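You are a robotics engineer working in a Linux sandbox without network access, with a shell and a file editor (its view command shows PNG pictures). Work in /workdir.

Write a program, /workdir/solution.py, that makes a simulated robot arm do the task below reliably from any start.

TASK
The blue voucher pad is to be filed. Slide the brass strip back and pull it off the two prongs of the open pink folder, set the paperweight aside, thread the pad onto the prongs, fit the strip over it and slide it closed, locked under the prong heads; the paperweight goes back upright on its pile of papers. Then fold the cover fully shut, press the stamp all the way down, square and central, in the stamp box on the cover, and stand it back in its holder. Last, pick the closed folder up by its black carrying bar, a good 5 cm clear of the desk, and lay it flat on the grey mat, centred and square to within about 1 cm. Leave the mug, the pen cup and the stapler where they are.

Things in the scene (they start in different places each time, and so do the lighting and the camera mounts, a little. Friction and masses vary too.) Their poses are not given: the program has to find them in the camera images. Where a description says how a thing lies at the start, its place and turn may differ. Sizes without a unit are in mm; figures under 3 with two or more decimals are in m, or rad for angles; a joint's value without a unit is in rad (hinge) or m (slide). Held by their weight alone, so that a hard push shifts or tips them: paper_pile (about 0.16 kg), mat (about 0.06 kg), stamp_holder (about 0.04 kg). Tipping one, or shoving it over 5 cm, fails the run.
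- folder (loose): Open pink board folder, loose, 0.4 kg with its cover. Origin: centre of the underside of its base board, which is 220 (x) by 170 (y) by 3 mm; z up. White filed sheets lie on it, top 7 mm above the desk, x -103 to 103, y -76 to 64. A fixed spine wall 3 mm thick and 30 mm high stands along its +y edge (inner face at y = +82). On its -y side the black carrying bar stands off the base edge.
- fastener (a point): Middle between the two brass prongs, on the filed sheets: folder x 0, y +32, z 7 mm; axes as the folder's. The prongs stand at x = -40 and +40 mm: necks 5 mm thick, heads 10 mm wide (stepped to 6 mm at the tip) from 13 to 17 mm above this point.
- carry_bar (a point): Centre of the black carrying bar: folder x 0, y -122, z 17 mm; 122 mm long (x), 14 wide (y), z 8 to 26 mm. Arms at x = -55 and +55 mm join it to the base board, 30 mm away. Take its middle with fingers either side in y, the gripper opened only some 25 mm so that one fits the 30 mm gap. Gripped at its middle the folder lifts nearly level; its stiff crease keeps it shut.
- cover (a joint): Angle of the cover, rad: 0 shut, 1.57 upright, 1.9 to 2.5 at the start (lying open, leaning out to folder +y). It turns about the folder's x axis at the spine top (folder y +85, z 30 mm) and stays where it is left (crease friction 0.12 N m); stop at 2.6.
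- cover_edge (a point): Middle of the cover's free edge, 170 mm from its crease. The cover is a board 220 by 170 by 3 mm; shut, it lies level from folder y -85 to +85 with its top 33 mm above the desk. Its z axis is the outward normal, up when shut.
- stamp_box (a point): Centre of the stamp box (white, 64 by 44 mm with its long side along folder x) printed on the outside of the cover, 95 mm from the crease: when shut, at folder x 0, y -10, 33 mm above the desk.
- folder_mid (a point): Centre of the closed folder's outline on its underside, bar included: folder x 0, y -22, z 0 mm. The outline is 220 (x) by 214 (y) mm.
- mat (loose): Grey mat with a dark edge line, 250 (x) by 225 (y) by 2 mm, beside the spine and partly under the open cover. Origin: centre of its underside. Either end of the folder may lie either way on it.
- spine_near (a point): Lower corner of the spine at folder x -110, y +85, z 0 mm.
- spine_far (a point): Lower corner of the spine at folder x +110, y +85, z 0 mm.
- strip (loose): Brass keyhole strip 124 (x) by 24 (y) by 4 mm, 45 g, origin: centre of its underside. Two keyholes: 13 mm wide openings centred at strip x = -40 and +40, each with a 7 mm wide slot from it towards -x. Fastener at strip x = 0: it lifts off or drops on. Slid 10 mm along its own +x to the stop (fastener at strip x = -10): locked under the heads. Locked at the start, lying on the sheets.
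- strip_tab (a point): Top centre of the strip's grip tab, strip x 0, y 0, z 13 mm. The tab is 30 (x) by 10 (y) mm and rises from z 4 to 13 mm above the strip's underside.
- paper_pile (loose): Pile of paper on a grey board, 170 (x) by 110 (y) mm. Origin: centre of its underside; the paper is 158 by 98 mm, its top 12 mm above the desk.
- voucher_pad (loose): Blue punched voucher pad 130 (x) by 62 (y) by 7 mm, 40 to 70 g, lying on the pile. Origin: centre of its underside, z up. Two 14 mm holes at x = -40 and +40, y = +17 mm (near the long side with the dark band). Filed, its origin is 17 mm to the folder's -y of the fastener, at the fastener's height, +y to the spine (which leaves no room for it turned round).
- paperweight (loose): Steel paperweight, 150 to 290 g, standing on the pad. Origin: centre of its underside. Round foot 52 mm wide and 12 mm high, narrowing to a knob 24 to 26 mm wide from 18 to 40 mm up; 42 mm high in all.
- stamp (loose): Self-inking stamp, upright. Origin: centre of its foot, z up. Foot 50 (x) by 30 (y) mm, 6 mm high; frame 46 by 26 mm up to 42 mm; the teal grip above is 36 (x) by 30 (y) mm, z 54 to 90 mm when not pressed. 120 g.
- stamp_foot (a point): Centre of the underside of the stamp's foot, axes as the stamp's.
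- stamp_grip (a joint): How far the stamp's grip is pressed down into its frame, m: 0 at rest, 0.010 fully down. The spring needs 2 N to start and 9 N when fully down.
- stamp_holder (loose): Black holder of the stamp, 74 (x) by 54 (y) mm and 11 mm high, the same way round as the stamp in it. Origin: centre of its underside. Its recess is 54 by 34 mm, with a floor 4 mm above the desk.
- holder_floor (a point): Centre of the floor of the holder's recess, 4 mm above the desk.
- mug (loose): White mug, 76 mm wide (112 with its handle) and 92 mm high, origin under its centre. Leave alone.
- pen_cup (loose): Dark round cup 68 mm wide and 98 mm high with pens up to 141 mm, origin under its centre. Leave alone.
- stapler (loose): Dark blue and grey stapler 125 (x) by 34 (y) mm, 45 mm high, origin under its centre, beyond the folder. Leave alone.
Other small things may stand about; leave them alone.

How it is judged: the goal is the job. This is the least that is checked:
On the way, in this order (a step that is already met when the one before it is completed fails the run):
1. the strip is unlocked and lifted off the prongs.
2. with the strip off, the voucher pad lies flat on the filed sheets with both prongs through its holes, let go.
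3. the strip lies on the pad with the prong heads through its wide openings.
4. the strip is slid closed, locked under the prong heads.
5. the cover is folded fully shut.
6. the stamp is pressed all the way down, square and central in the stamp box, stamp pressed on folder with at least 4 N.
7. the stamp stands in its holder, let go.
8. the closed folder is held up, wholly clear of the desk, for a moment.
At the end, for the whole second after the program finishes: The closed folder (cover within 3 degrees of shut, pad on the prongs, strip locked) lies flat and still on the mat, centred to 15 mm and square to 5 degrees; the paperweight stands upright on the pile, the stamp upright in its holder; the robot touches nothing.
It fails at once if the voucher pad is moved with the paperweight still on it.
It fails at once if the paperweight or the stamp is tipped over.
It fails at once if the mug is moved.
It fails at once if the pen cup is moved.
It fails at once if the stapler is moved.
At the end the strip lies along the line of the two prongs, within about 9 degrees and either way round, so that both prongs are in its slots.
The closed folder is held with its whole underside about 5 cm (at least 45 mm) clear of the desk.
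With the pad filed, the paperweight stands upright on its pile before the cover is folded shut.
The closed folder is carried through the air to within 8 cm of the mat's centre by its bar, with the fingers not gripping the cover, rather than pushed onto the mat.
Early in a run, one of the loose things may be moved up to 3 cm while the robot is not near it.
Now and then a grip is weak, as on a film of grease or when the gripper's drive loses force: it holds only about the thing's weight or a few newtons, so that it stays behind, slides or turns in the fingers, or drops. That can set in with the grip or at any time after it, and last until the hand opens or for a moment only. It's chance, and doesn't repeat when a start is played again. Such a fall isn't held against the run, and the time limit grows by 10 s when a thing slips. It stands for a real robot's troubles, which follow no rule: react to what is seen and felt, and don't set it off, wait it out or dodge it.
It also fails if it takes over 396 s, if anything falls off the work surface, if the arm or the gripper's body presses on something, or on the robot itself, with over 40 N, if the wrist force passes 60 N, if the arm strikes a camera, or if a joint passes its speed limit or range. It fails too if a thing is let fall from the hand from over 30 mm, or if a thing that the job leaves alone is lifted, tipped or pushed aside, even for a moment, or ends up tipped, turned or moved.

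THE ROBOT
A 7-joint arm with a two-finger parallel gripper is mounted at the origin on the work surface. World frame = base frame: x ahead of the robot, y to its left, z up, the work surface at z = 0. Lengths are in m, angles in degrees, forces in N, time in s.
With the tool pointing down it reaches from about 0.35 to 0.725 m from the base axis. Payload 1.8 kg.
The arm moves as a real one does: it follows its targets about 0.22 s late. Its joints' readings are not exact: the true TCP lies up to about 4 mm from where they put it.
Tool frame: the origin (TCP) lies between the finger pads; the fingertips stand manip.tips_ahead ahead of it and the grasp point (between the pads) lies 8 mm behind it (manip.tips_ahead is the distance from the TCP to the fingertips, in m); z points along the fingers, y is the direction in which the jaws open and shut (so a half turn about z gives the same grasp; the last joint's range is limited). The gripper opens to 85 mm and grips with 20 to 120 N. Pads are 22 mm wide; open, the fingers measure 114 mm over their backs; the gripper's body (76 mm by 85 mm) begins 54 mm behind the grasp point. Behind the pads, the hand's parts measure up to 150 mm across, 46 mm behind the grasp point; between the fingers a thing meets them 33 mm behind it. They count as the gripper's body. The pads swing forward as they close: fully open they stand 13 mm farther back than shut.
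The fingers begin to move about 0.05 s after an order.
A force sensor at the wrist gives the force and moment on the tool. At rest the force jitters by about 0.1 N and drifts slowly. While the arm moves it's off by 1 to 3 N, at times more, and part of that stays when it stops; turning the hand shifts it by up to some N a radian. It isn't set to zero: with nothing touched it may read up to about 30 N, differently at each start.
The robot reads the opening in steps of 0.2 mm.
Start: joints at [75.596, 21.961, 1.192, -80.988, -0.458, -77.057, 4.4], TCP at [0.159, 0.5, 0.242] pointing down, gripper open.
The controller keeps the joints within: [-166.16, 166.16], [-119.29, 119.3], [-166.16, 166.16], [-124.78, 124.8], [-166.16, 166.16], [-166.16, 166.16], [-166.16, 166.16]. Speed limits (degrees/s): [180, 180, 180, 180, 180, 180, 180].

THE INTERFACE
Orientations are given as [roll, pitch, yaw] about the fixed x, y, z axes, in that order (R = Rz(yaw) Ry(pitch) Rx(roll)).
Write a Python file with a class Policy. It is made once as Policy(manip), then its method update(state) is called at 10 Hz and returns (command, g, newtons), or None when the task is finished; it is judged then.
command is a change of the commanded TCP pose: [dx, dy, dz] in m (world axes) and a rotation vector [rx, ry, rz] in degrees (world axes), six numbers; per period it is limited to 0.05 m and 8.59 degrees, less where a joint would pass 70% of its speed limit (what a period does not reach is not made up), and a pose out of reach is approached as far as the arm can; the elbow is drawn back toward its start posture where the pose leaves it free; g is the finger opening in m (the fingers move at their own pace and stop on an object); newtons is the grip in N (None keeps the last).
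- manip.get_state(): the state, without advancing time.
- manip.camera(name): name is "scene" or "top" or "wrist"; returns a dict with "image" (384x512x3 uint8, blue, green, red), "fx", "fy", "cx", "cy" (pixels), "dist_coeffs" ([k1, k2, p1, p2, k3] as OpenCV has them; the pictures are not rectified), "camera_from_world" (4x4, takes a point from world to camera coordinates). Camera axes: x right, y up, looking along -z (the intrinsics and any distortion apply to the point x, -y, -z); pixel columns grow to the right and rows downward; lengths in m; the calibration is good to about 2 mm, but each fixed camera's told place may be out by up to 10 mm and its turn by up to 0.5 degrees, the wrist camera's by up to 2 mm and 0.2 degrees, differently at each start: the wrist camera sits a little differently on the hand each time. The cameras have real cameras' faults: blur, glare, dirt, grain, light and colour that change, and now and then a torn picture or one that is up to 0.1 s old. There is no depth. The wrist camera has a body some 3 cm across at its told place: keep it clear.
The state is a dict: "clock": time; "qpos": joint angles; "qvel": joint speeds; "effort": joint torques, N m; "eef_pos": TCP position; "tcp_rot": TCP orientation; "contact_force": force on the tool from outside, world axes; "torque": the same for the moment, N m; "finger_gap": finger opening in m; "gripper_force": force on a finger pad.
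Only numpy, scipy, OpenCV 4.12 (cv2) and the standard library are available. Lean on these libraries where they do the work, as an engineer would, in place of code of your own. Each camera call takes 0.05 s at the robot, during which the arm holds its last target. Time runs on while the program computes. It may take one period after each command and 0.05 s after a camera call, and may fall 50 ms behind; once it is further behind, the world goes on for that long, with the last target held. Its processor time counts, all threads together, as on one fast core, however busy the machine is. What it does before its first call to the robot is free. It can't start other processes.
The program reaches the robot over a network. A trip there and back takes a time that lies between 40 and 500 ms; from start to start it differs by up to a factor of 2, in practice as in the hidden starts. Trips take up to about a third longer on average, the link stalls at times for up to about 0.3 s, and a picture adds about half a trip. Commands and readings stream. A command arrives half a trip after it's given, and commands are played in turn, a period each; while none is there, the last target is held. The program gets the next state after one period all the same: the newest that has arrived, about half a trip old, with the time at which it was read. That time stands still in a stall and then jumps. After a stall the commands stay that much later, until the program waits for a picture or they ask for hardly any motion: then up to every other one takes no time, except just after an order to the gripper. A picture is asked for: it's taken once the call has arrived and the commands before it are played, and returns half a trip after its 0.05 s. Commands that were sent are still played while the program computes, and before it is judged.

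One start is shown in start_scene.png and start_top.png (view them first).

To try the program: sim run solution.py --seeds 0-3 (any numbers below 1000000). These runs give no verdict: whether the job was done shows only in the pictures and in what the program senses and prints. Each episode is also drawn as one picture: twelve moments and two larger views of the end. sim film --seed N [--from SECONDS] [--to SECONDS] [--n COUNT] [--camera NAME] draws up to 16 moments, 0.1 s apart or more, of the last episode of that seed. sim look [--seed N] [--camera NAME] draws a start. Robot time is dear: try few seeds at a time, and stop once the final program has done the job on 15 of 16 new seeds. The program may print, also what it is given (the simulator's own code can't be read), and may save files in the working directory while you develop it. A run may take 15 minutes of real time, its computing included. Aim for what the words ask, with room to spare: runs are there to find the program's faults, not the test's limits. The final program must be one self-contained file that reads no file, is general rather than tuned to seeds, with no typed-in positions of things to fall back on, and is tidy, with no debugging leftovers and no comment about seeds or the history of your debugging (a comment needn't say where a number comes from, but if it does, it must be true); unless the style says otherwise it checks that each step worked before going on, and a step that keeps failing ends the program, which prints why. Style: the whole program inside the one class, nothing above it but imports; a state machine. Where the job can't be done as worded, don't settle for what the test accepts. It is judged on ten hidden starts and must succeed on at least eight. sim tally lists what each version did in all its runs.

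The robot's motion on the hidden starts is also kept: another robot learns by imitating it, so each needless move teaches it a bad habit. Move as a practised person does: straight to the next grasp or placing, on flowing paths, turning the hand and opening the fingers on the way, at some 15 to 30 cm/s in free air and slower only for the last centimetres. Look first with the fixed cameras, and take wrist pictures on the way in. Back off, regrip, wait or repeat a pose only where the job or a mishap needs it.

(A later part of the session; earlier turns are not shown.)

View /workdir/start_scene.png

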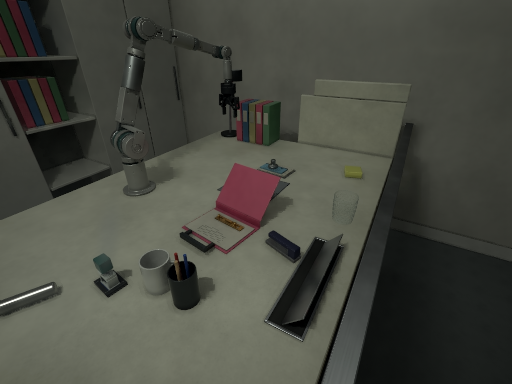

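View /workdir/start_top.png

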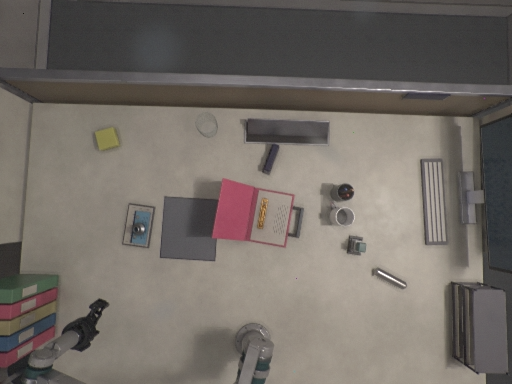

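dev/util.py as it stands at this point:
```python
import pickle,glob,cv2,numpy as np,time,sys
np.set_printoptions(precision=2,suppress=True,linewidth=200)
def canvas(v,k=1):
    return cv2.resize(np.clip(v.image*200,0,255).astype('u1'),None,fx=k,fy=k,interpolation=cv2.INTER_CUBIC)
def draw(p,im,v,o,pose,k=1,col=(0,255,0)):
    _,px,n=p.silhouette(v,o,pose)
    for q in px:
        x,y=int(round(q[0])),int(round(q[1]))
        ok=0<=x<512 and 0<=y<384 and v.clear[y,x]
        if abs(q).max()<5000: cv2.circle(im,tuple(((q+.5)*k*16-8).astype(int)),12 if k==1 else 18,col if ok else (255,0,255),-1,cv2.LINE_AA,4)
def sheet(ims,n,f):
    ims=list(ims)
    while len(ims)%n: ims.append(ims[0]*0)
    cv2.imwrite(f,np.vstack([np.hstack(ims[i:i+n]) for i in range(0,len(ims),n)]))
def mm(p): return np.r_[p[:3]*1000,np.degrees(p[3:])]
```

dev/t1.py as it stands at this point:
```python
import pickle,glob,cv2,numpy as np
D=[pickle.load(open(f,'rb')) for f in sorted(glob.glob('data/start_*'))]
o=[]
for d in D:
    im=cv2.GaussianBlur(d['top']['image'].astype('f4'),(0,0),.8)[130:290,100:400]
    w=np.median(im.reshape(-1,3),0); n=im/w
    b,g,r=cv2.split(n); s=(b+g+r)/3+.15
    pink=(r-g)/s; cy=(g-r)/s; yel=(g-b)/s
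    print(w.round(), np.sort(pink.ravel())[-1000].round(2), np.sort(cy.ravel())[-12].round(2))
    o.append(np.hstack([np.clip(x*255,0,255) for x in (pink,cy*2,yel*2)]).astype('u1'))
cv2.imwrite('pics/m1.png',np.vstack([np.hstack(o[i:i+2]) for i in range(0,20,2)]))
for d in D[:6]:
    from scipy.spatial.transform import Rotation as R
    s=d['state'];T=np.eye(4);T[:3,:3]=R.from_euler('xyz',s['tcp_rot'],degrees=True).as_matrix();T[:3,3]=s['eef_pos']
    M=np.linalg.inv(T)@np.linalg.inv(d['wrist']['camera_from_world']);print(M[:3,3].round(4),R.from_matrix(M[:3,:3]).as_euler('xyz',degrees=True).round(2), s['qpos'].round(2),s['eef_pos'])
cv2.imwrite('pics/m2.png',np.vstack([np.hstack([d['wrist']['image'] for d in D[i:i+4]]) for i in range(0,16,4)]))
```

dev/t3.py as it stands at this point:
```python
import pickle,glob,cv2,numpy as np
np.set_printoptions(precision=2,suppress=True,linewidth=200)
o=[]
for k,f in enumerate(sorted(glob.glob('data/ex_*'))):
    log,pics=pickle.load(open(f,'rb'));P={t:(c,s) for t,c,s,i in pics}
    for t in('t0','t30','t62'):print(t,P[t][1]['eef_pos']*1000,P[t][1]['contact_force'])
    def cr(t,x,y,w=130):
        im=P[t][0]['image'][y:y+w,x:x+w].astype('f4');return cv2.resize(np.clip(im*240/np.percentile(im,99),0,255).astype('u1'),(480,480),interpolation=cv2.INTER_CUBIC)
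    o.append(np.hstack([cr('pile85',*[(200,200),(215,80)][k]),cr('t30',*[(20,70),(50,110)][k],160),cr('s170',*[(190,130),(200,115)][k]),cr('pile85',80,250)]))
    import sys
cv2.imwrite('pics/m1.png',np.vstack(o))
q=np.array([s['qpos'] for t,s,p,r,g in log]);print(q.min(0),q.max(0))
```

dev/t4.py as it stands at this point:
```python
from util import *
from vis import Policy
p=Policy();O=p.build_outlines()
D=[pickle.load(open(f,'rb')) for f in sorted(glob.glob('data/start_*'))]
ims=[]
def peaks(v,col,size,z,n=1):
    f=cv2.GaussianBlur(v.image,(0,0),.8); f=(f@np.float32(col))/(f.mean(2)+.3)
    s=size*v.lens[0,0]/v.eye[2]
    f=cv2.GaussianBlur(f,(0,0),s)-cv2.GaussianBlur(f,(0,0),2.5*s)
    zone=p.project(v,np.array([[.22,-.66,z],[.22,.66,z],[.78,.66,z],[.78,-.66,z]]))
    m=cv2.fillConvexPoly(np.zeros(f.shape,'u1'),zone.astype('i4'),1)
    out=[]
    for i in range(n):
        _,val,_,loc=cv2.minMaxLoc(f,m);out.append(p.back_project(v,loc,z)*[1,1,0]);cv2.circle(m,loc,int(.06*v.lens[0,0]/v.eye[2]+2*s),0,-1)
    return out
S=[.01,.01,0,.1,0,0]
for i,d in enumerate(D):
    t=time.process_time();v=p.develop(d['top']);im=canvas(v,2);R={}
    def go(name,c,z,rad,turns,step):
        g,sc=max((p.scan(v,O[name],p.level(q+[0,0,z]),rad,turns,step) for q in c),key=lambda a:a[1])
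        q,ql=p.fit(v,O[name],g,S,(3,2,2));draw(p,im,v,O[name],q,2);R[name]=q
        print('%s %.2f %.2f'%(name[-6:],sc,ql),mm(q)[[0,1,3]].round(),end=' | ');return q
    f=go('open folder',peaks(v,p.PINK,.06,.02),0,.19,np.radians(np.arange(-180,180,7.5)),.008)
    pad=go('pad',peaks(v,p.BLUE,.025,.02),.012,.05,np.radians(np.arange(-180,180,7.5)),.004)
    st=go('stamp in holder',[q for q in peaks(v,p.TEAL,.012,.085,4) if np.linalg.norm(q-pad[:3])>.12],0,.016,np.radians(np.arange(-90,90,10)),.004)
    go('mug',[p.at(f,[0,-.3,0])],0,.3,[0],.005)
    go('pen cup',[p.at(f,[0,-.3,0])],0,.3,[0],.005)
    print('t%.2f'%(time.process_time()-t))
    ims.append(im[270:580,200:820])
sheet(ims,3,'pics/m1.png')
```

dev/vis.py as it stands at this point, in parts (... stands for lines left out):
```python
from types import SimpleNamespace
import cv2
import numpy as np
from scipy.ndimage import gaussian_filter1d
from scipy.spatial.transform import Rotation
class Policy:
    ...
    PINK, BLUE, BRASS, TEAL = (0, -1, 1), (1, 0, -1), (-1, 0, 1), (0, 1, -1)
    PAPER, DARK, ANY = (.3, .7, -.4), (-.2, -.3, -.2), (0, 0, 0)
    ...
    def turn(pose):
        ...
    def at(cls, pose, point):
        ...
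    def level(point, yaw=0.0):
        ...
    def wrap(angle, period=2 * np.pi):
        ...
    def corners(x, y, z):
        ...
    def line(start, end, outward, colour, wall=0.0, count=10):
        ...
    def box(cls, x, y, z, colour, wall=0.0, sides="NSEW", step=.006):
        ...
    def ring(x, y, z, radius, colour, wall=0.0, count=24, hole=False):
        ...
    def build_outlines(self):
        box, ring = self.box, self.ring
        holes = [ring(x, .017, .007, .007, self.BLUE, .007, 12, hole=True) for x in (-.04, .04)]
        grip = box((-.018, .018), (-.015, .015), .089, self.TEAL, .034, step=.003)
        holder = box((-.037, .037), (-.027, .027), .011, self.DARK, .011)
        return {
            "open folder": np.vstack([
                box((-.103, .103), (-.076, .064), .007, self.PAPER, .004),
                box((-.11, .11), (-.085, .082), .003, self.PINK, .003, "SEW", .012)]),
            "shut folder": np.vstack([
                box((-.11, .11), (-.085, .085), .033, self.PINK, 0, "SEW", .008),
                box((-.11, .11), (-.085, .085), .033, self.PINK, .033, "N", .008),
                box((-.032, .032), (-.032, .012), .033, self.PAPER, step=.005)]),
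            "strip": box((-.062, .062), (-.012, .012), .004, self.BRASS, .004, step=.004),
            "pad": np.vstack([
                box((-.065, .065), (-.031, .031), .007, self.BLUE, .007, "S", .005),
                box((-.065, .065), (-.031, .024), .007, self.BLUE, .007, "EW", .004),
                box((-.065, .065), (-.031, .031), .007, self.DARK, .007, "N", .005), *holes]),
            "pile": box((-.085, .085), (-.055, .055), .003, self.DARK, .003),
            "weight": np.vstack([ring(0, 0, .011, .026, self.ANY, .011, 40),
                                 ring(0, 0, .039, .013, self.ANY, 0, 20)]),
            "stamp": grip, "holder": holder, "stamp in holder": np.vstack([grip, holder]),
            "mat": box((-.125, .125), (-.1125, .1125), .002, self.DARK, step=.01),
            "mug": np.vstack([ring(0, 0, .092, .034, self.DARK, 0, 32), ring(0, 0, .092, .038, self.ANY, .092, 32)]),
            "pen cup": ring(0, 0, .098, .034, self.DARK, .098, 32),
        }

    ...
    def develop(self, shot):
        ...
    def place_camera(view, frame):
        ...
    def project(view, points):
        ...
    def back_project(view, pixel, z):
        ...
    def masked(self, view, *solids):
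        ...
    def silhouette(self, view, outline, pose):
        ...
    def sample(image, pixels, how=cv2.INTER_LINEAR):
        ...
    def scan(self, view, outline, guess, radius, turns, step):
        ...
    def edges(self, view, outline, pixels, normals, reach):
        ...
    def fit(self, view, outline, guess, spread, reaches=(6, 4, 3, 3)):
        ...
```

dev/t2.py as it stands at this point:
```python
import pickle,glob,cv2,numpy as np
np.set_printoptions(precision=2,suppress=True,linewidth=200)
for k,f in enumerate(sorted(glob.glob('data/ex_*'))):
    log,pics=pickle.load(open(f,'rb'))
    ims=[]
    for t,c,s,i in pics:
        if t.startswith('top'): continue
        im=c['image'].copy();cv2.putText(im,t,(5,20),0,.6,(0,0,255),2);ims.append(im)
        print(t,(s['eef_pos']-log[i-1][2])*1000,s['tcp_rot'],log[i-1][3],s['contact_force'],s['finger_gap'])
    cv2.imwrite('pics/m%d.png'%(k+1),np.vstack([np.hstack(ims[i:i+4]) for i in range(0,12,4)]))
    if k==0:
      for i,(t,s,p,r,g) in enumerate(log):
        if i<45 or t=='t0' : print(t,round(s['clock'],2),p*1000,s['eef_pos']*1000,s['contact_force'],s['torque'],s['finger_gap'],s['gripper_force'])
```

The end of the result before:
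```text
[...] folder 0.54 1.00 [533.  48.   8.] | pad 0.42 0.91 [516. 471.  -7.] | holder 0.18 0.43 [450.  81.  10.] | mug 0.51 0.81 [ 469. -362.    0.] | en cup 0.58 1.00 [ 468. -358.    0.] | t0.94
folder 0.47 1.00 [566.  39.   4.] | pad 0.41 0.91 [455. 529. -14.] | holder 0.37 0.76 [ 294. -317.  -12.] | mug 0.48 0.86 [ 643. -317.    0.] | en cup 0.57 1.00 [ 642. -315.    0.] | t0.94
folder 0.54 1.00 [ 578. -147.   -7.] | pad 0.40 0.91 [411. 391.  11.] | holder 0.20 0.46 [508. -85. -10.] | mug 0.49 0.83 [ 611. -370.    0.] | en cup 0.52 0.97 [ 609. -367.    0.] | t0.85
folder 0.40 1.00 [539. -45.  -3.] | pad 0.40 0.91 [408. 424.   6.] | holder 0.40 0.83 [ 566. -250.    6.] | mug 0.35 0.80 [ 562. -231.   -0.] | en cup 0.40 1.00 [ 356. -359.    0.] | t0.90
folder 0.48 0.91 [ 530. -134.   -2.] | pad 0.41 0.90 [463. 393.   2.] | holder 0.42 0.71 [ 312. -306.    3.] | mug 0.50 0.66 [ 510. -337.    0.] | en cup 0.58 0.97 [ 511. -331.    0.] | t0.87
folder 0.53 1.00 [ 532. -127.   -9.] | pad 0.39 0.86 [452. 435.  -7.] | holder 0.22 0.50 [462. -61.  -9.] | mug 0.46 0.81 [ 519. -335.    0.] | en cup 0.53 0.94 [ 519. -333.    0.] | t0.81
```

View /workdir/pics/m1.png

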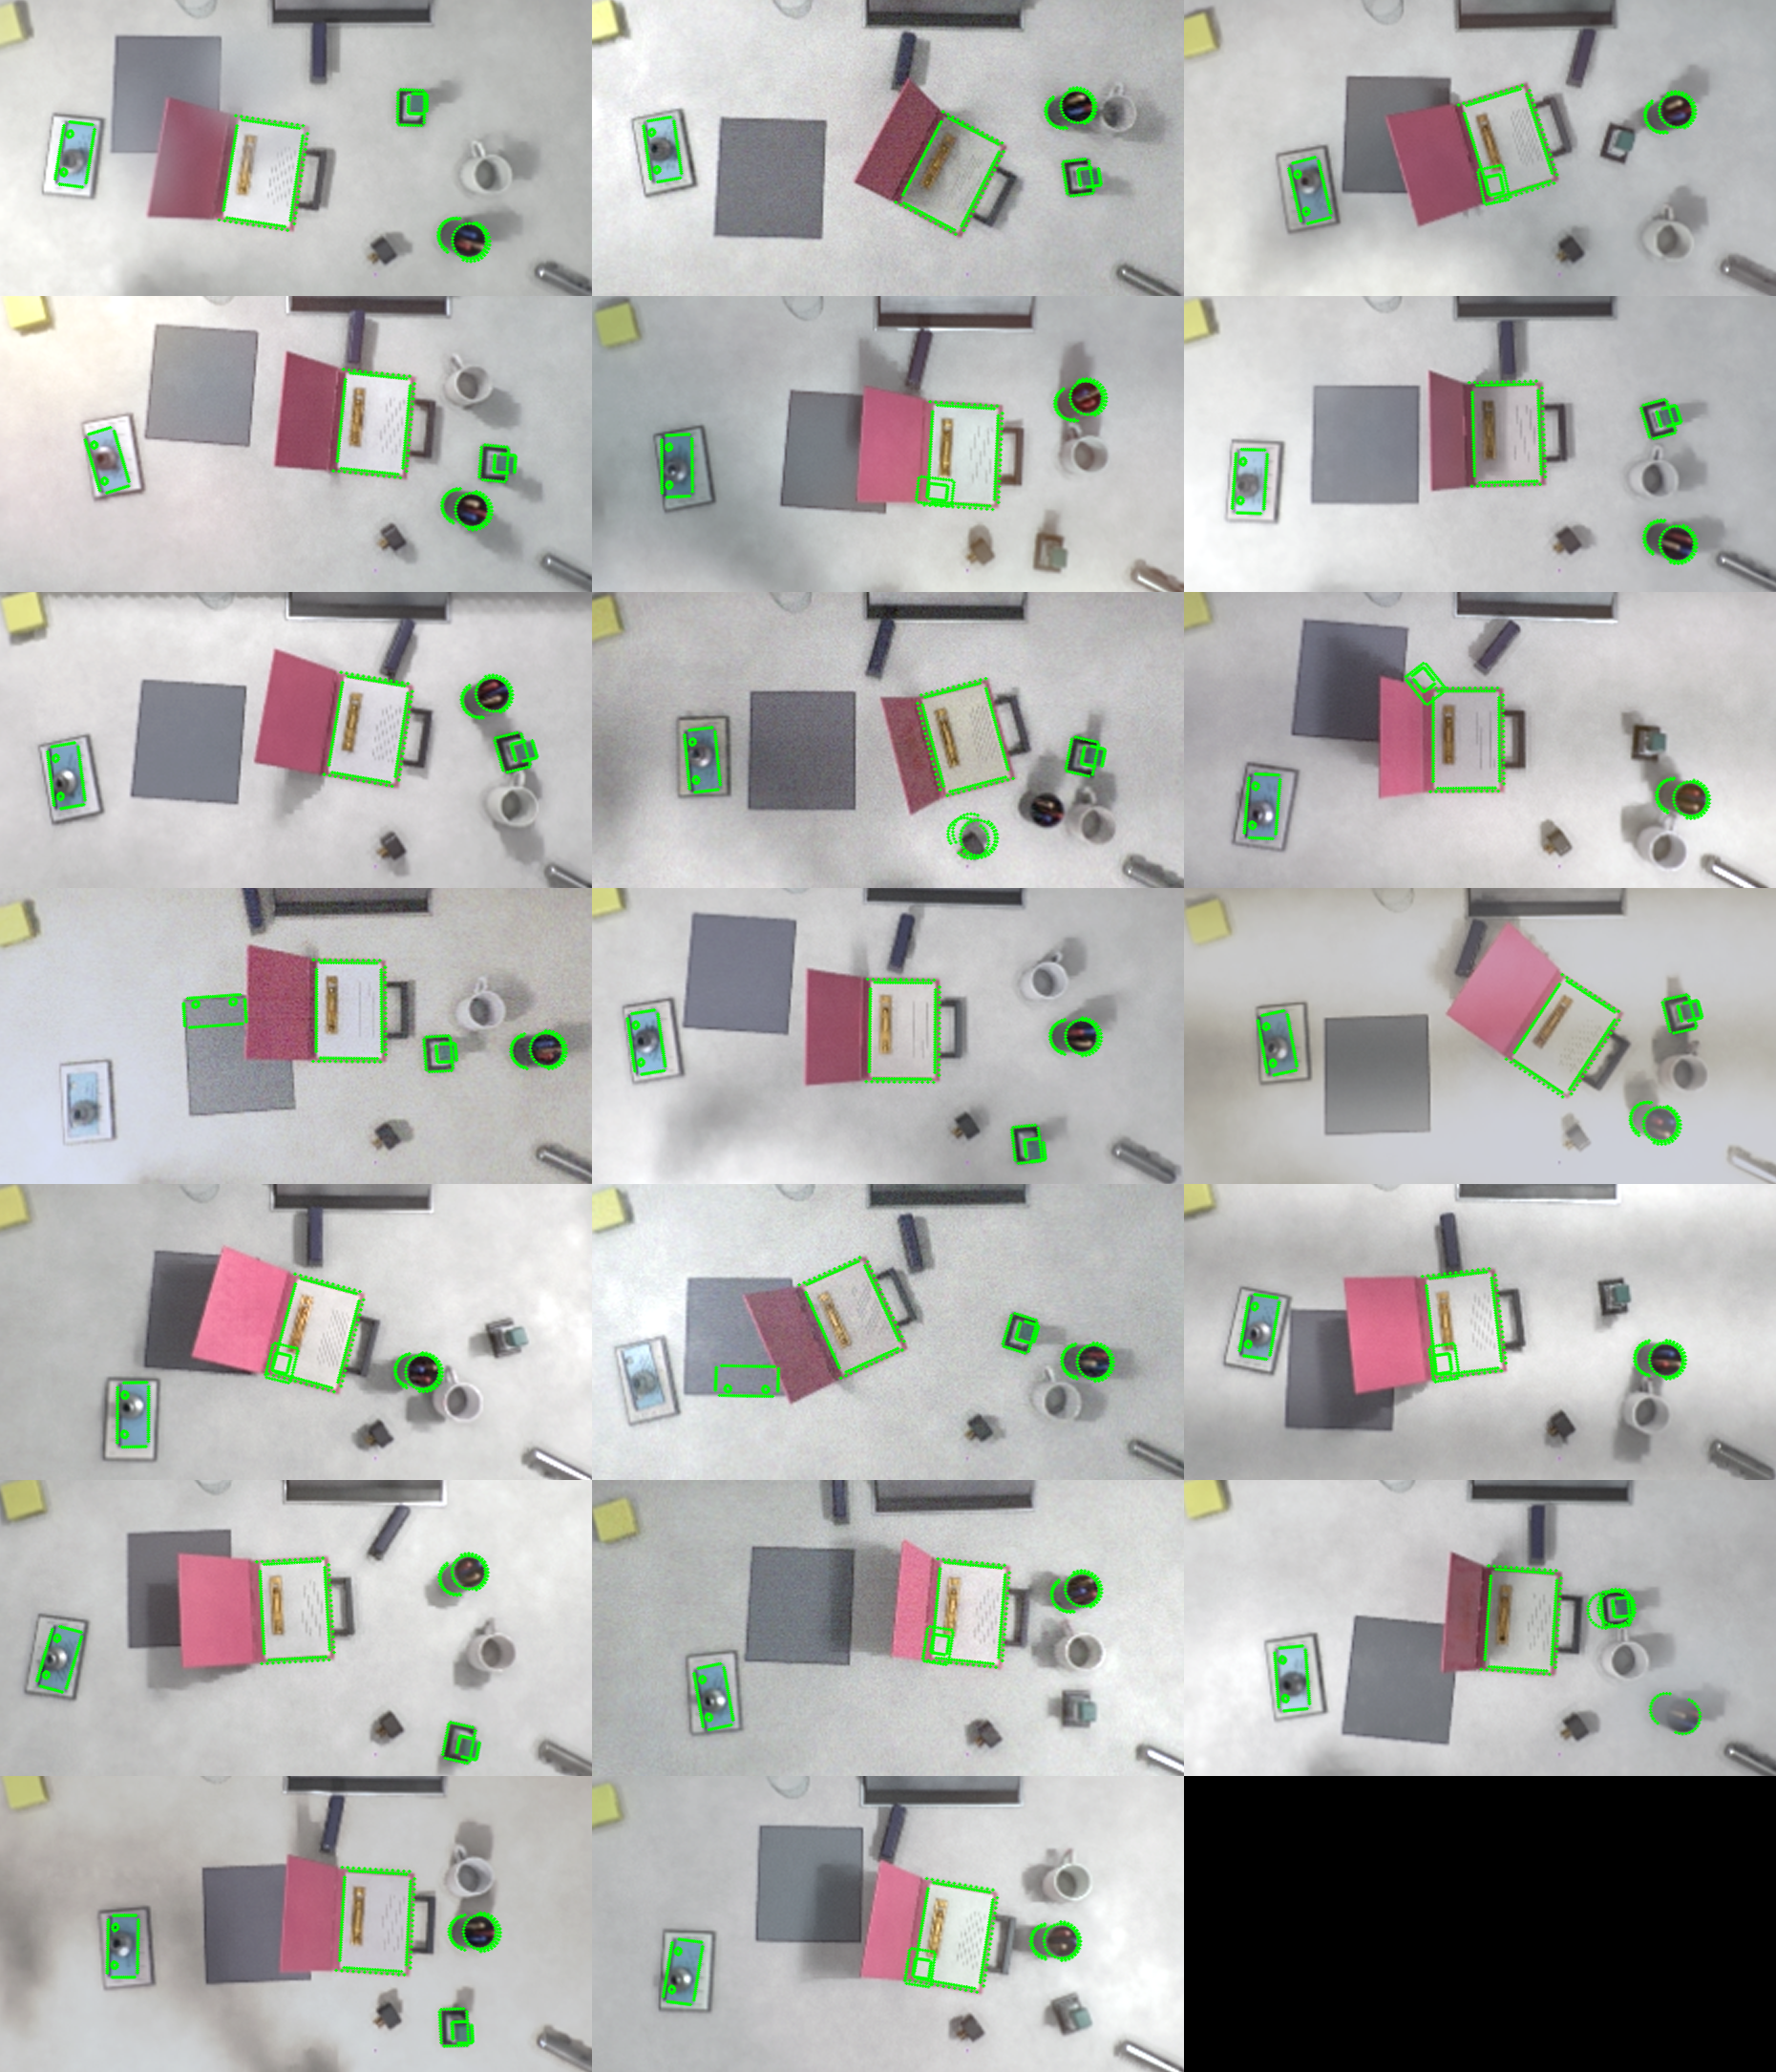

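```bash
cd /workdir; cat > dev/t5.py <<'E'
from util import *
from vis import Policy
from scipy.spatial.transform import Rotation as Rot
p=Policy();O=p.build_outlines()
D=[pickle.load(open(f,'rb')) for f in sorted(glob.glob('data/start_*'))]
M=np.eye(4);M[:3,3]=[.0833,.0008,-.1305];M[:3,:3]=Rot.from_euler('xyz',[161.08,-.01,89.99],degrees=True).as_matrix()
V=[p.develop(d['wrist']) for d in D]
for v in V:p.place_camera(v,M)
# segment params: tip x, tip z, inner y, back x, outer y, palm x
def outline(a,parts=False):
    L=[]
    xt,yi,xb,yo,xp=a; z=-.002
    for s in(-1,1):
        L+=[p.line((xt,s*(yi+.001),z),(xt,s*(yi+.006),z),(1,0,1),p.DARK,0,6),
            p.line((.005,s*yi,z),(-.007,s*yi,z),(0,-s,0),p.DARK,0,8),
            p.line((xb,s*yi,z-.004),(xb,s*yi,z-.022),(0,-s,0),p.DARK,0,8),
            p.line((xt,s*yo,z-.001),(xt,s*yo,z-.006),(0,s,0),p.DARK,0,4)]
    return L if parts else np.vstack(L)
a=np.array([.008,.0426,-.011,.049,0])
for it in range(5):
    res=[];Q=[]
    for v in V:
        o=outline(a);q,ql=p.fit(v,o,np.zeros(6),[.002,.002,.002,0,0,0],(8,5,3,3));Q.append(np.r_[q[:3]*1000,ql])
        r=[]
        for l in outline(a,1):
            _,px,n=p.silhouette(v,l,q);r.append(np.median(p.edges(v,l,px,n,4)[0]))
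        res.append(r)
    r=np.mean(res,0);print(a*1000,r,np.std(res,0),np.mean(Q,0),np.std(Q,0))
    r=(r[:4]+r[4:])/2
    a[0]+=r[0]*.0004+np.mean(Q,0)[0]/1000;a[2]+=-r[2]*.001+np.mean(Q,0)[0]/1000;a[3]+=r[3]*.0004
print(np.array(Q))
ims=[]
for v,q in list(zip(V,Q))[:6]:
    im=canvas(v,3);draw(p,im,v,outline(a),np.r_[q[:3]/1000,0,0,0],3);ims.append(im[740:,250:1300])
sheet(ims,2,'pics/m1.png')
E
python3 dev/t5.py
```

View /workdir/pics/m1.png

```text
[  8.   42.6 -11.   49.    0. ] [ 0.32 -0.23  0.34  2.48  0.3  -0.21  0.3   3.34] [0.2  0.06 0.1  2.29 0.14 0.09 0.12 0.12] [ 0.43 -0.08 -0.12  0.85] [0.8  0.77 0.77 0.  ]
[  8.56  42.6  -10.88  50.16   0.  ] [ 0.05 -0.03  0.18  0.85  0.03  0.02  0.17  0.54] [0.19 0.06 0.1  0.16 0.14 0.09 0.12 0.11] [ 0.17 -0.08 -0.4   1.  ] [0.8  0.77 0.78 0.  ]
[  8.75  42.6  -10.88  50.44   0.  ] [ 0.03  0.03  0.04  0.2  -0.    0.01 -0.02 -0.04] [0.18 0.08 0.07 0.1  0.16 0.09 0.11 0.07] [ 0.02 -0.09 -0.43  1.  ] [0.82 0.77 0.8  0.  ]
[  8.77  42.6  -10.88  50.47   0.  ] [ 0.04  0.03  0.02  0.15  0.01  0.   -0.05 -0.1 ] [0.18 0.08 0.06 0.1  0.16 0.09 0.11 0.07] [-0.01 -0.09 -0.42  1.  ] [0.82 0.77 0.8  0.  ]
[  8.77  42.6  -10.88  50.48   0.  ] [ 0.05  0.02  0.02  0.13  0.01 -0.   -0.05 -0.11] [0.18 0.08 0.06 0.1  0.15 0.09 0.11 0.08] [-0.02 -0.09 -0.42  1.  ] [0.82 0.77 0.8  0.  ]
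[[-0.76  0.65 -0.68  1.  ]
 [-1.22  0.3   0.19  1.  ]
 [-0.53 -1.3  -0.26  1.  ]
 [ 0.42  0.09 -0.93  1.  ]
 [ 0.58  0.09  1.43  1.  ]
 [ 1.62  0.49  0.93  1.  ]
 [ 0.24 -0.49 -0.56  1.  ]
 [ 0.29  0.66 -1.48  1.  ]
 [-0.2  -0.71 -0.4   1.  ]
 [ 0.28  0.81 -0.4   1.  ]
 [-0.9  -1.21  0.82  1.  ]
 [-1.29  0.59  0.37  1.  ]
 [ 0.99 -0.15 -1.21  1.  ]
 [ 0.29  1.03 -0.87  1.  ]
 [-0.52  0.49 -0.42  1.  ]
 [ 0.64 -1.77 -1.26  1.  ]
 [-0.69 -0.32 -1.15  1.  ]
 [ 1.47 -0.35 -1.07  1.  ]
 [-0.81  0.29 -1.36  1.  ]
 [-0.22 -1.05 -0.05  1.  ]]
```

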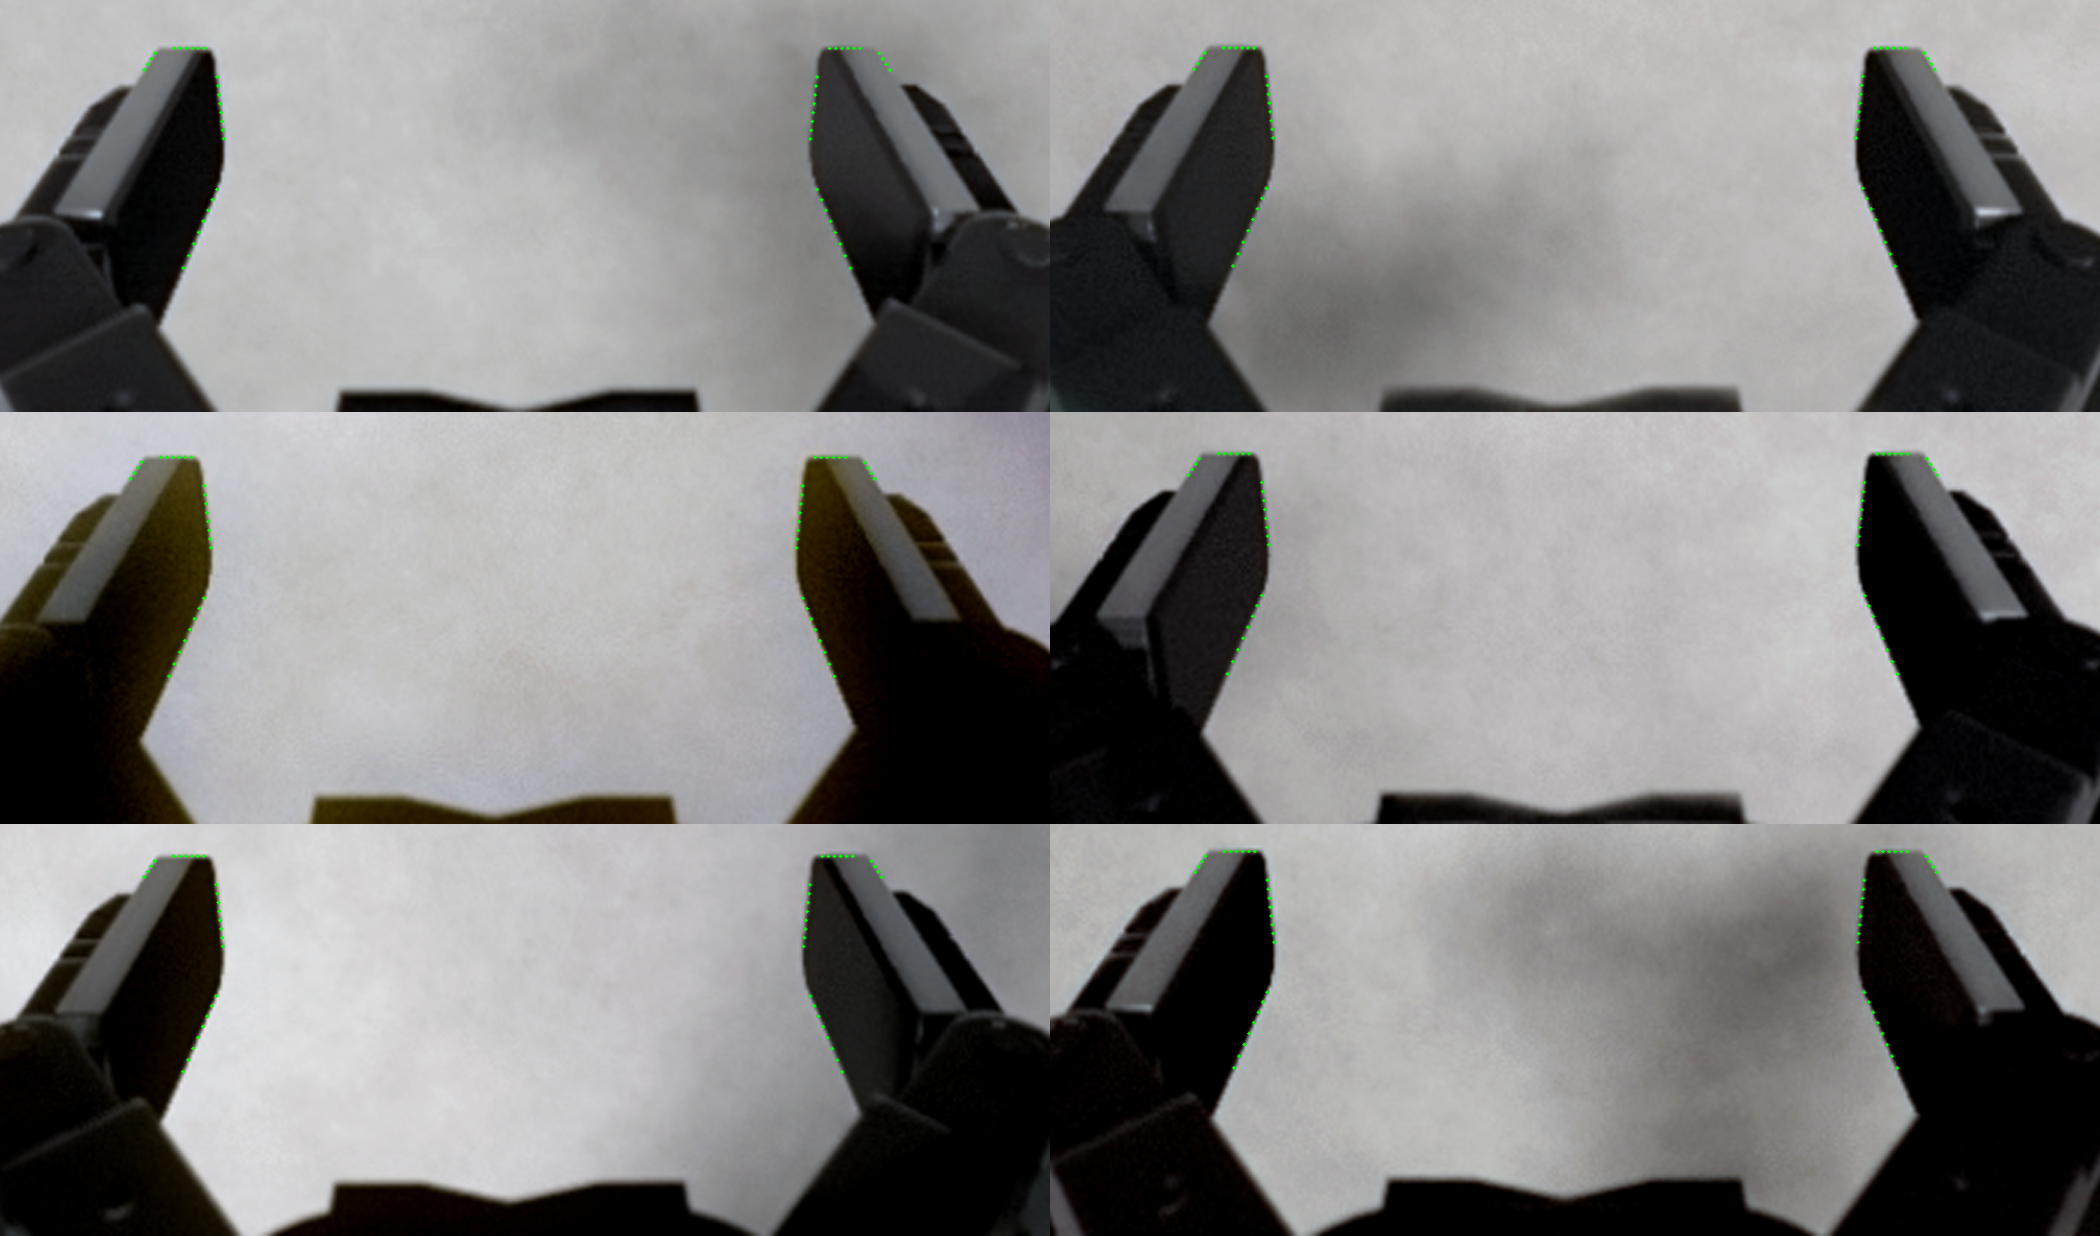

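```bash
cd /workdir; cat >> dev/vis.py <<'E'

    def finger_outline(self):
        """Edges of the fully open fingers that the wrist camera sees, in the tool frame."""
        z, lines = -.0024, []
        for s in (-1, 1):
            lines += [self.line((.0088, s * .0436, z), (.0088, s * .0486, z), (1, 0, 1), self.DARK, count=6),
                      self.line((.005, s * .0426, z), (-.007, s * .0426, z), (0, -s, 0), self.DARK),
                      self.line((-.011, s * .0426, z - .004), (-.011, s * .0426, z - .022), (0, -s, 0), self.DARK)]
        return np.vstack(lines)

    def tips(self, gap):
        """How far the fingertips stand ahead of the TCP; they swing on 57 mm links."""
        return .011 + np.sqrt(.057 ** 2 - (gap / 2 - .006) ** 2) - np.sqrt(.057 ** 2 - .006 ** 2)

    def hand_solids(self, gap):
        """The hand as convex solids in the tool frame."""
        tip, solids = self.tips(gap), [self.corners((-.04, .04), (-.045, .045), (-.064, -.08))]
        for s in (-1, 1):
            inner = gap / 2 - .002
            solids += [self.corners((-.013, .013), (s * inner, s * (inner + .018)), (tip + .001, tip - .04)),
                       np.vstack([self.corners((-.02, .02), (s * (inner - .001), s * (inner + .03)), [tip - .036]),
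                                  self.corners((-.02, .02), (s * .004, s * .08), [-.07])])]
        return solids
E
cat > dev/t6.py <<'E'
from util import *
from vis import Policy
from scipy.spatial.transform import Rotation as Rot
p=Policy();O=p.build_outlines()
M=np.eye(4);M[:3,3]=[.0833,.0008,-.1305];M[:3,:3]=Rot.from_euler('xyz',[161.08,-.01,89.99],degrees=True).as_matrix()
G=[dict(f=[.497,.077,0,-.157],pad=[.538,.462,.012,-.14],st=[.63,-.241,0,0]),dict(f=[.545,-.031,0,.28],pad=[.454,.382,.012,.24],st=[.54,-.266,0,-.3])]
for k,f in enumerate(sorted(glob.glob('data/ex_*'))):
    log,pics=pickle.load(open(f,'rb'));ims=[];dq=None
    for t,c,s,i in pics:
        if t.startswith('top'): continue
        t0=time.process_time()
        v=p.develop(c);tool=v.frame@np.linalg.inv(M)
        if dq is None:
            p.place_camera(v,M);dq=p.fit(v,p.finger_outline(),np.zeros(6),[.002,.002,.002,0,0,0],(8,5,3,3))[0];print(mm(dq))
            M2=M.copy();M2[:3,3]-=dq[:3]
        p.place_camera(v,tool@M2)
        v=p.masked(v,*[h@tool[:3,:3].T+tool[:3,3] for h in p.hand_solids(s['finger_gap'])])
        im=canvas(v);im[v.clear==0,0]=120
        def go(n,g,S=[.01,.01,.004,.1,0,0],r=.04,turns=(-.1,0,.1),st=.004):
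            g,sc=p.scan(v,O[n],g,r,turns,st);q,ql=p.fit(v,O[n],g,S);draw(p,im,v,O[n],q);print('   %s %.2f %.2f'%(n,sc,ql),mm(q)[:4],end='');return q
        print(t,end='')
        if t[0]=='p':
            q=go('pad',np.r_[G[k]['pad'],0,0]);go('weight',q+[0,0,.007,0,0,0],[.01,.01,0,0,0,0],.05,[0],.002);go('pile',q-[0,0,.012,0,0,0])
        elif t[0] in 'ft':
            q=go('open folder',np.r_[G[k]['f'],0,0]);s_=go('strip',p.level(p.at(q,[.01,.032,.007]),q[3]),r=.012,turns=[0],st=.002,S=[.01,.01,0,.1,0,0]);print((s_[:3]-q[:3])@p.turn(q)*1000,end='')
        else:
            q=go('stamp in holder',np.r_[G[k]['st'],0,0],turns=np.arange(-3,4)*.1);go('stamp',q+[0,0,.004,0,0,0],r=.004,turns=[0]);go('holder',q,r=.004,turns=[0])
        print(' t%.2f'%(time.process_time()-t0));ims.append(im)
    sheet(ims,4,'pics/m%d.png'%(k+1))
E
sed -i 's/holder = box(/holder = box(/; s/"stamp in holder": np.vstack(\[grip, holder\])/"stamp in holder": np.vstack([grip + np.eye(13)[2] * .004, holder])/' dev/vis.py; OMP_NUM_THREADS=1 python3 dev/t6.py
```

View /workdir/pics/m1.png

```text
[-1.05  0.68  0.34  0.    0.    0.  ]
pile250   pad 0.51 0.90 [523.51 457.06  10.42  -7.55]   weight 0.23 0.57 [508.66 459.59  17.42  -7.55]   pile 0.31 0.79 [530.08 465.21   0.7   -5.78] t0.19
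pile130   pad 0.45 0.90 [523.97 457.06   9.87  -7.58]   weight 0.27 0.47 [509.35 459.31  16.87  -7.58]   pile 0.26 0.56 [523.24 476.38  -2.13  -7.52] t0.17
pile85   pad 0.35 0.97 [524.06 457.12  10.66  -7.59]   weight 0.17 0.48 [511.65 456.58  17.66  -7.59]   pile 0.22 0.60 [523.05 476.12  -1.29  -7.14] t0.17
f270   open folder 0.62 1.00 [485.39  75.02   0.52  -8.67]   strip 0.49 1.00 [500.67 104.26   7.52  -8.9 ][10.7  31.21  7.  ] t0.10
f140   open folder 0.46 1.00 [486.    75.02   0.89  -8.57]   strip 0.55 0.99 [501.49 104.05   7.89  -8.44][10.99 31.02  7.  ] t0.13
f80   open folder 0.40 1.00 [486.29  74.97   0.64  -8.54]   strip 0.53 0.97 [501.74 104.3    7.64  -8.52][10.92 31.3   7.  ] t0.09
f45   open folder 0.29 1.00 [486.52  74.8    0.31  -8.48]   strip 0.44 1.00 [501.68 104.48   7.31  -8.65][10.62 31.59  7.  ] t0.13
t0   open folder 0.22 1.00 [528.95  68.7    0.43  -8.62]   strip 0.39 0.79 [531.61 100.67   7.43  -9.07][-2.17 32.    7.  ] t0.09
t30   open folder 0.21 1.00 [492.91  76.4    0.47  -8.79]   strip 0.38 0.98 [502.98 107.47   7.47  -9.21][ 5.2  32.25  7.  ] t0.13
t62   open folder 0.19 1.00 [492.94  76.61   0.47  -8.87]   strip 0.36 0.98 [503.02 107.6    7.47  -9.21][ 5.18 32.18  7.  ] t0.17
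s260   stamp in holder 0.38 0.71 [ 624.57 -238.9    -0.4    -2.59]   stamp 0.31 0.55 [ 620.58 -238.5     2.13   -3.09]   holder 0.51 0.76 [ 624.93 -238.91   -2.09   -2.56] t0.20
s170   stamp in holder 0.38 0.75 [ 619.84 -238.89   -3.91   -2.77]   stamp 0.34 0.86 [ 618.09 -238.     -4.28   -4.85]   holder 0.50 0.76 [ 625.17 -239.2    -3.37   -2.77] t0.23
[-0.87 -1.27  0.78  0.    0.    0.  ]
pile250   pad 0.47 0.87 [457.22 365.21  10.3   13.78]   weight 0.20 0.60 [478.92 369.22  17.3   13.78]   pile 0.43 1.00 [461.08 374.26   1.45   9.7 ] t0.16
pile130   pad 0.51 0.83 [458.12 365.67  10.86  13.83]   weight 0.18 0.57 [478.68 366.89  17.86  13.83]   pile 0.36 1.00 [461.6  374.69   1.04   9.71] t0.15
pile85   pad 0.50 0.87 [458.28 365.84  11.09  13.83]   weight 0.19 0.62 [477.21 367.45  18.09  13.83]   pile 0.32 0.78 [462.16 374.94   0.27   9.67] t0.14
f270   open folder 0.61 0.99 [550.74 -43.76   0.61  16.18]   strip 0.50 1.00 [551.58 -10.91   7.61  16.42][ 9.96 31.31  7.  ] t0.06
f140   open folder 0.51 1.00 [551.51 -43.55   0.86  16.24]   strip 0.54 1.00 [552.74 -10.31   7.86  16.27][10.47 31.57  7.  ] t0.07
f80   open folder 0.43 1.00 [551.92 -43.5    0.65  16.26]   strip 0.47 1.00 [552.86 -10.3    7.65  16.1 ][10.2  31.61  7.  ] t0.07
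f45   open folder 0.41 1.00 [552.16 -43.47   0.62  16.22]   strip 0.37 1.00 [552.65 -10.42   7.62  16.1 ][ 9.7 31.6  7. ] t0.06
t0   open folder 0.39 0.99 [553.14 -43.39   0.59  16.26]   strip 0.39 1.00 [553.83  -9.81   7.59  16.25][10.07 32.05  7.  ] t0.06
t30   open folder 0.34 0.99 [549.44 -37.27   0.68  16.  ]   strip 0.38 0.95 [550.1   -3.66   7.68  15.88][ 9.9  32.13  7.  ] t0.08
t62   open folder 0.33 0.99 [549.81 -36.98   0.66  15.95]   strip 0.34 1.00 [550.37  -3.43   7.66  15.95][ 9.75 32.1   7.  ] t0.07
s260   stamp in holder 0.41 0.45 [ 544.24 -281.06   -1.17  -19.29]   stamp 0.26 0.69 [ 548.85 -279.19    4.28  -17.  ]   holder 0.59 0.71 [ 544.18 -281.01   -1.28  -19.39] t0.08
s170   stamp in holder 0.34 0.51 [ 543.88 -281.01   -6.25  -19.34]   stamp 0.27 0.57 [ 544.62 -279.76   -2.3   -18.88]   holder 0.45 0.69 [ 543.98 -281.02   -3.8   -19.5 ] t0.10
```

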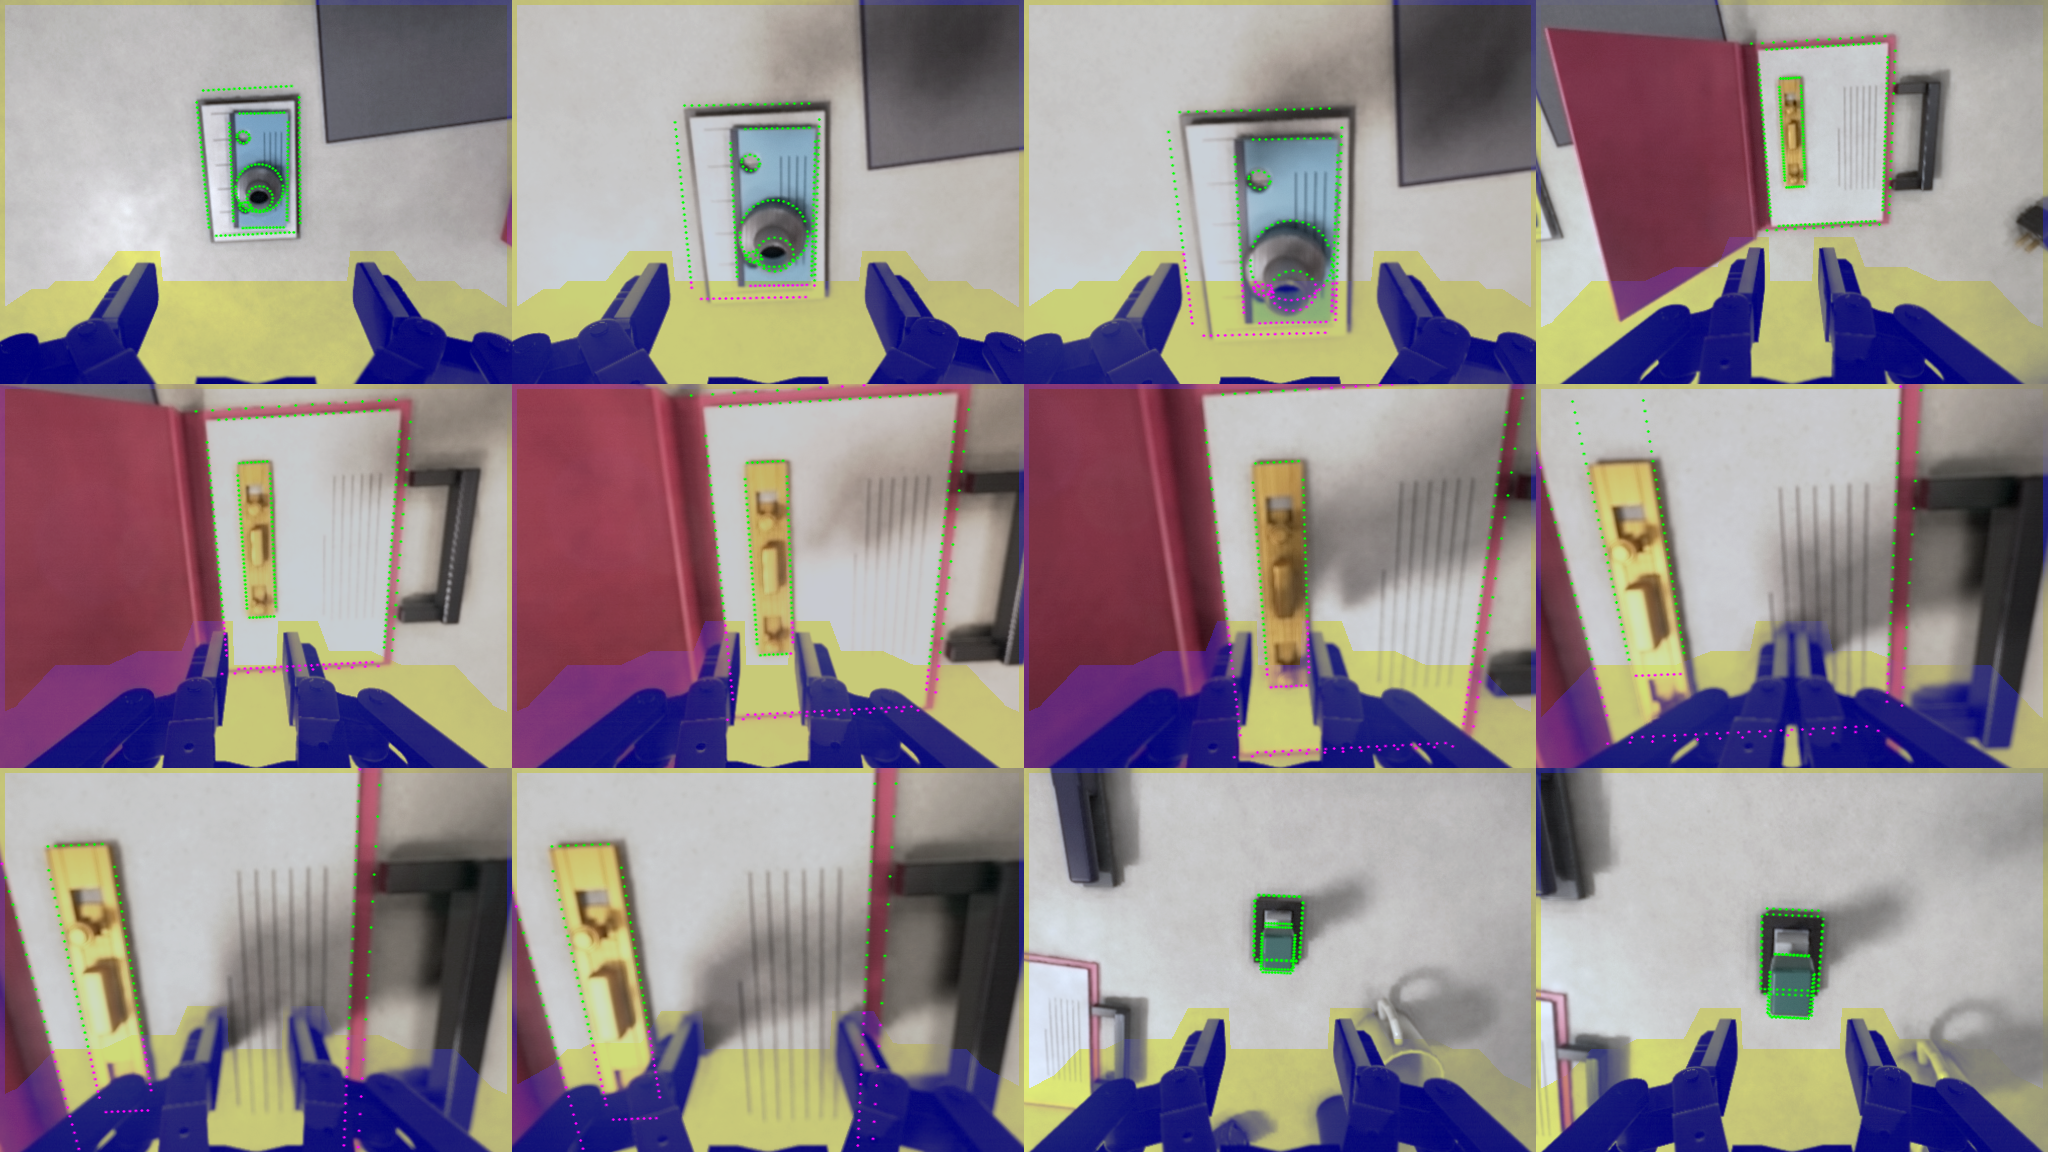

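```bash
cd /workdir; cat > dev/fk.py <<'E'
from util import *
from scipy.spatial.transform import Rotation as Rot
from scipy.optimize import least_squares
import itertools
S=[]
for f in sorted(glob.glob('data/ex_*')):
    S+=[l[1] for l in pickle.load(open(f,'rb'))[0]][::5]
Q=np.radians([s['qpos'] for s in S]);P=np.array([s['eef_pos'] for s in S]);R=Rot.from_euler('xyz',[s['tcp_rot'] for s in S],degrees=True)
def chain(Q,sg):
    r=Rot.identity(len(Q));o=[]
    for i,a in enumerate('zyzyzyz'):
        r=r*Rot.from_euler(a,Q[:,i]*sg[i]);o.append(r)
    return o
best=[]
for sg in itertools.product((1,-1),repeat=7):
    e=chain(Q,sg)[-1].inv()*R; best.append(((e*e[0].inv()).magnitude().max(),sg,e[0].as_euler('xyz',degrees=True)))
best.sort(key=lambda a:a[0]);print(best[:3])
o=chain(Q,best[0][1])
cols=[np.tile([0,0,1.],(len(Q),1))]+[o[i].apply(v) for i,v in ((0,[1,0,0]),(1,[0,0,1]),(2,[1,0,0]),(3,[0,0,1]),(3,[1,0,0]),(5,[0,0,1]),(5,[1,0,0]),(2,[0,1,0]))]
A=np.stack(cols,-1).reshape(-1,len(cols));x=np.linalg.lstsq(A,P.ravel(),rcond=None)[0];print(x*1000,abs(A@x-P.ravel()).max())
E
python3 dev/fk.py
```

```text
[(np.float64(9.05110716080839e-16), (1, 1, 1, -1, 1, -1, 1), array([  0.  ,   0.  , 179.98])), (np.float64(0.05772615163688795), (1, -1, 1, 1, 1, 1, 1), array([  0.87,  -1.04, 179.97])), (np.float64(0.25100736115470723), (1, -1, 1, 1, -1, 1, 1), array([  1.06,  -1.05, 179.92]))]
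[273.5   -1.71 452.25  -3.95 367.7    3.32 365.43   1.97 -36.2 ] 0.005725939380382128
```

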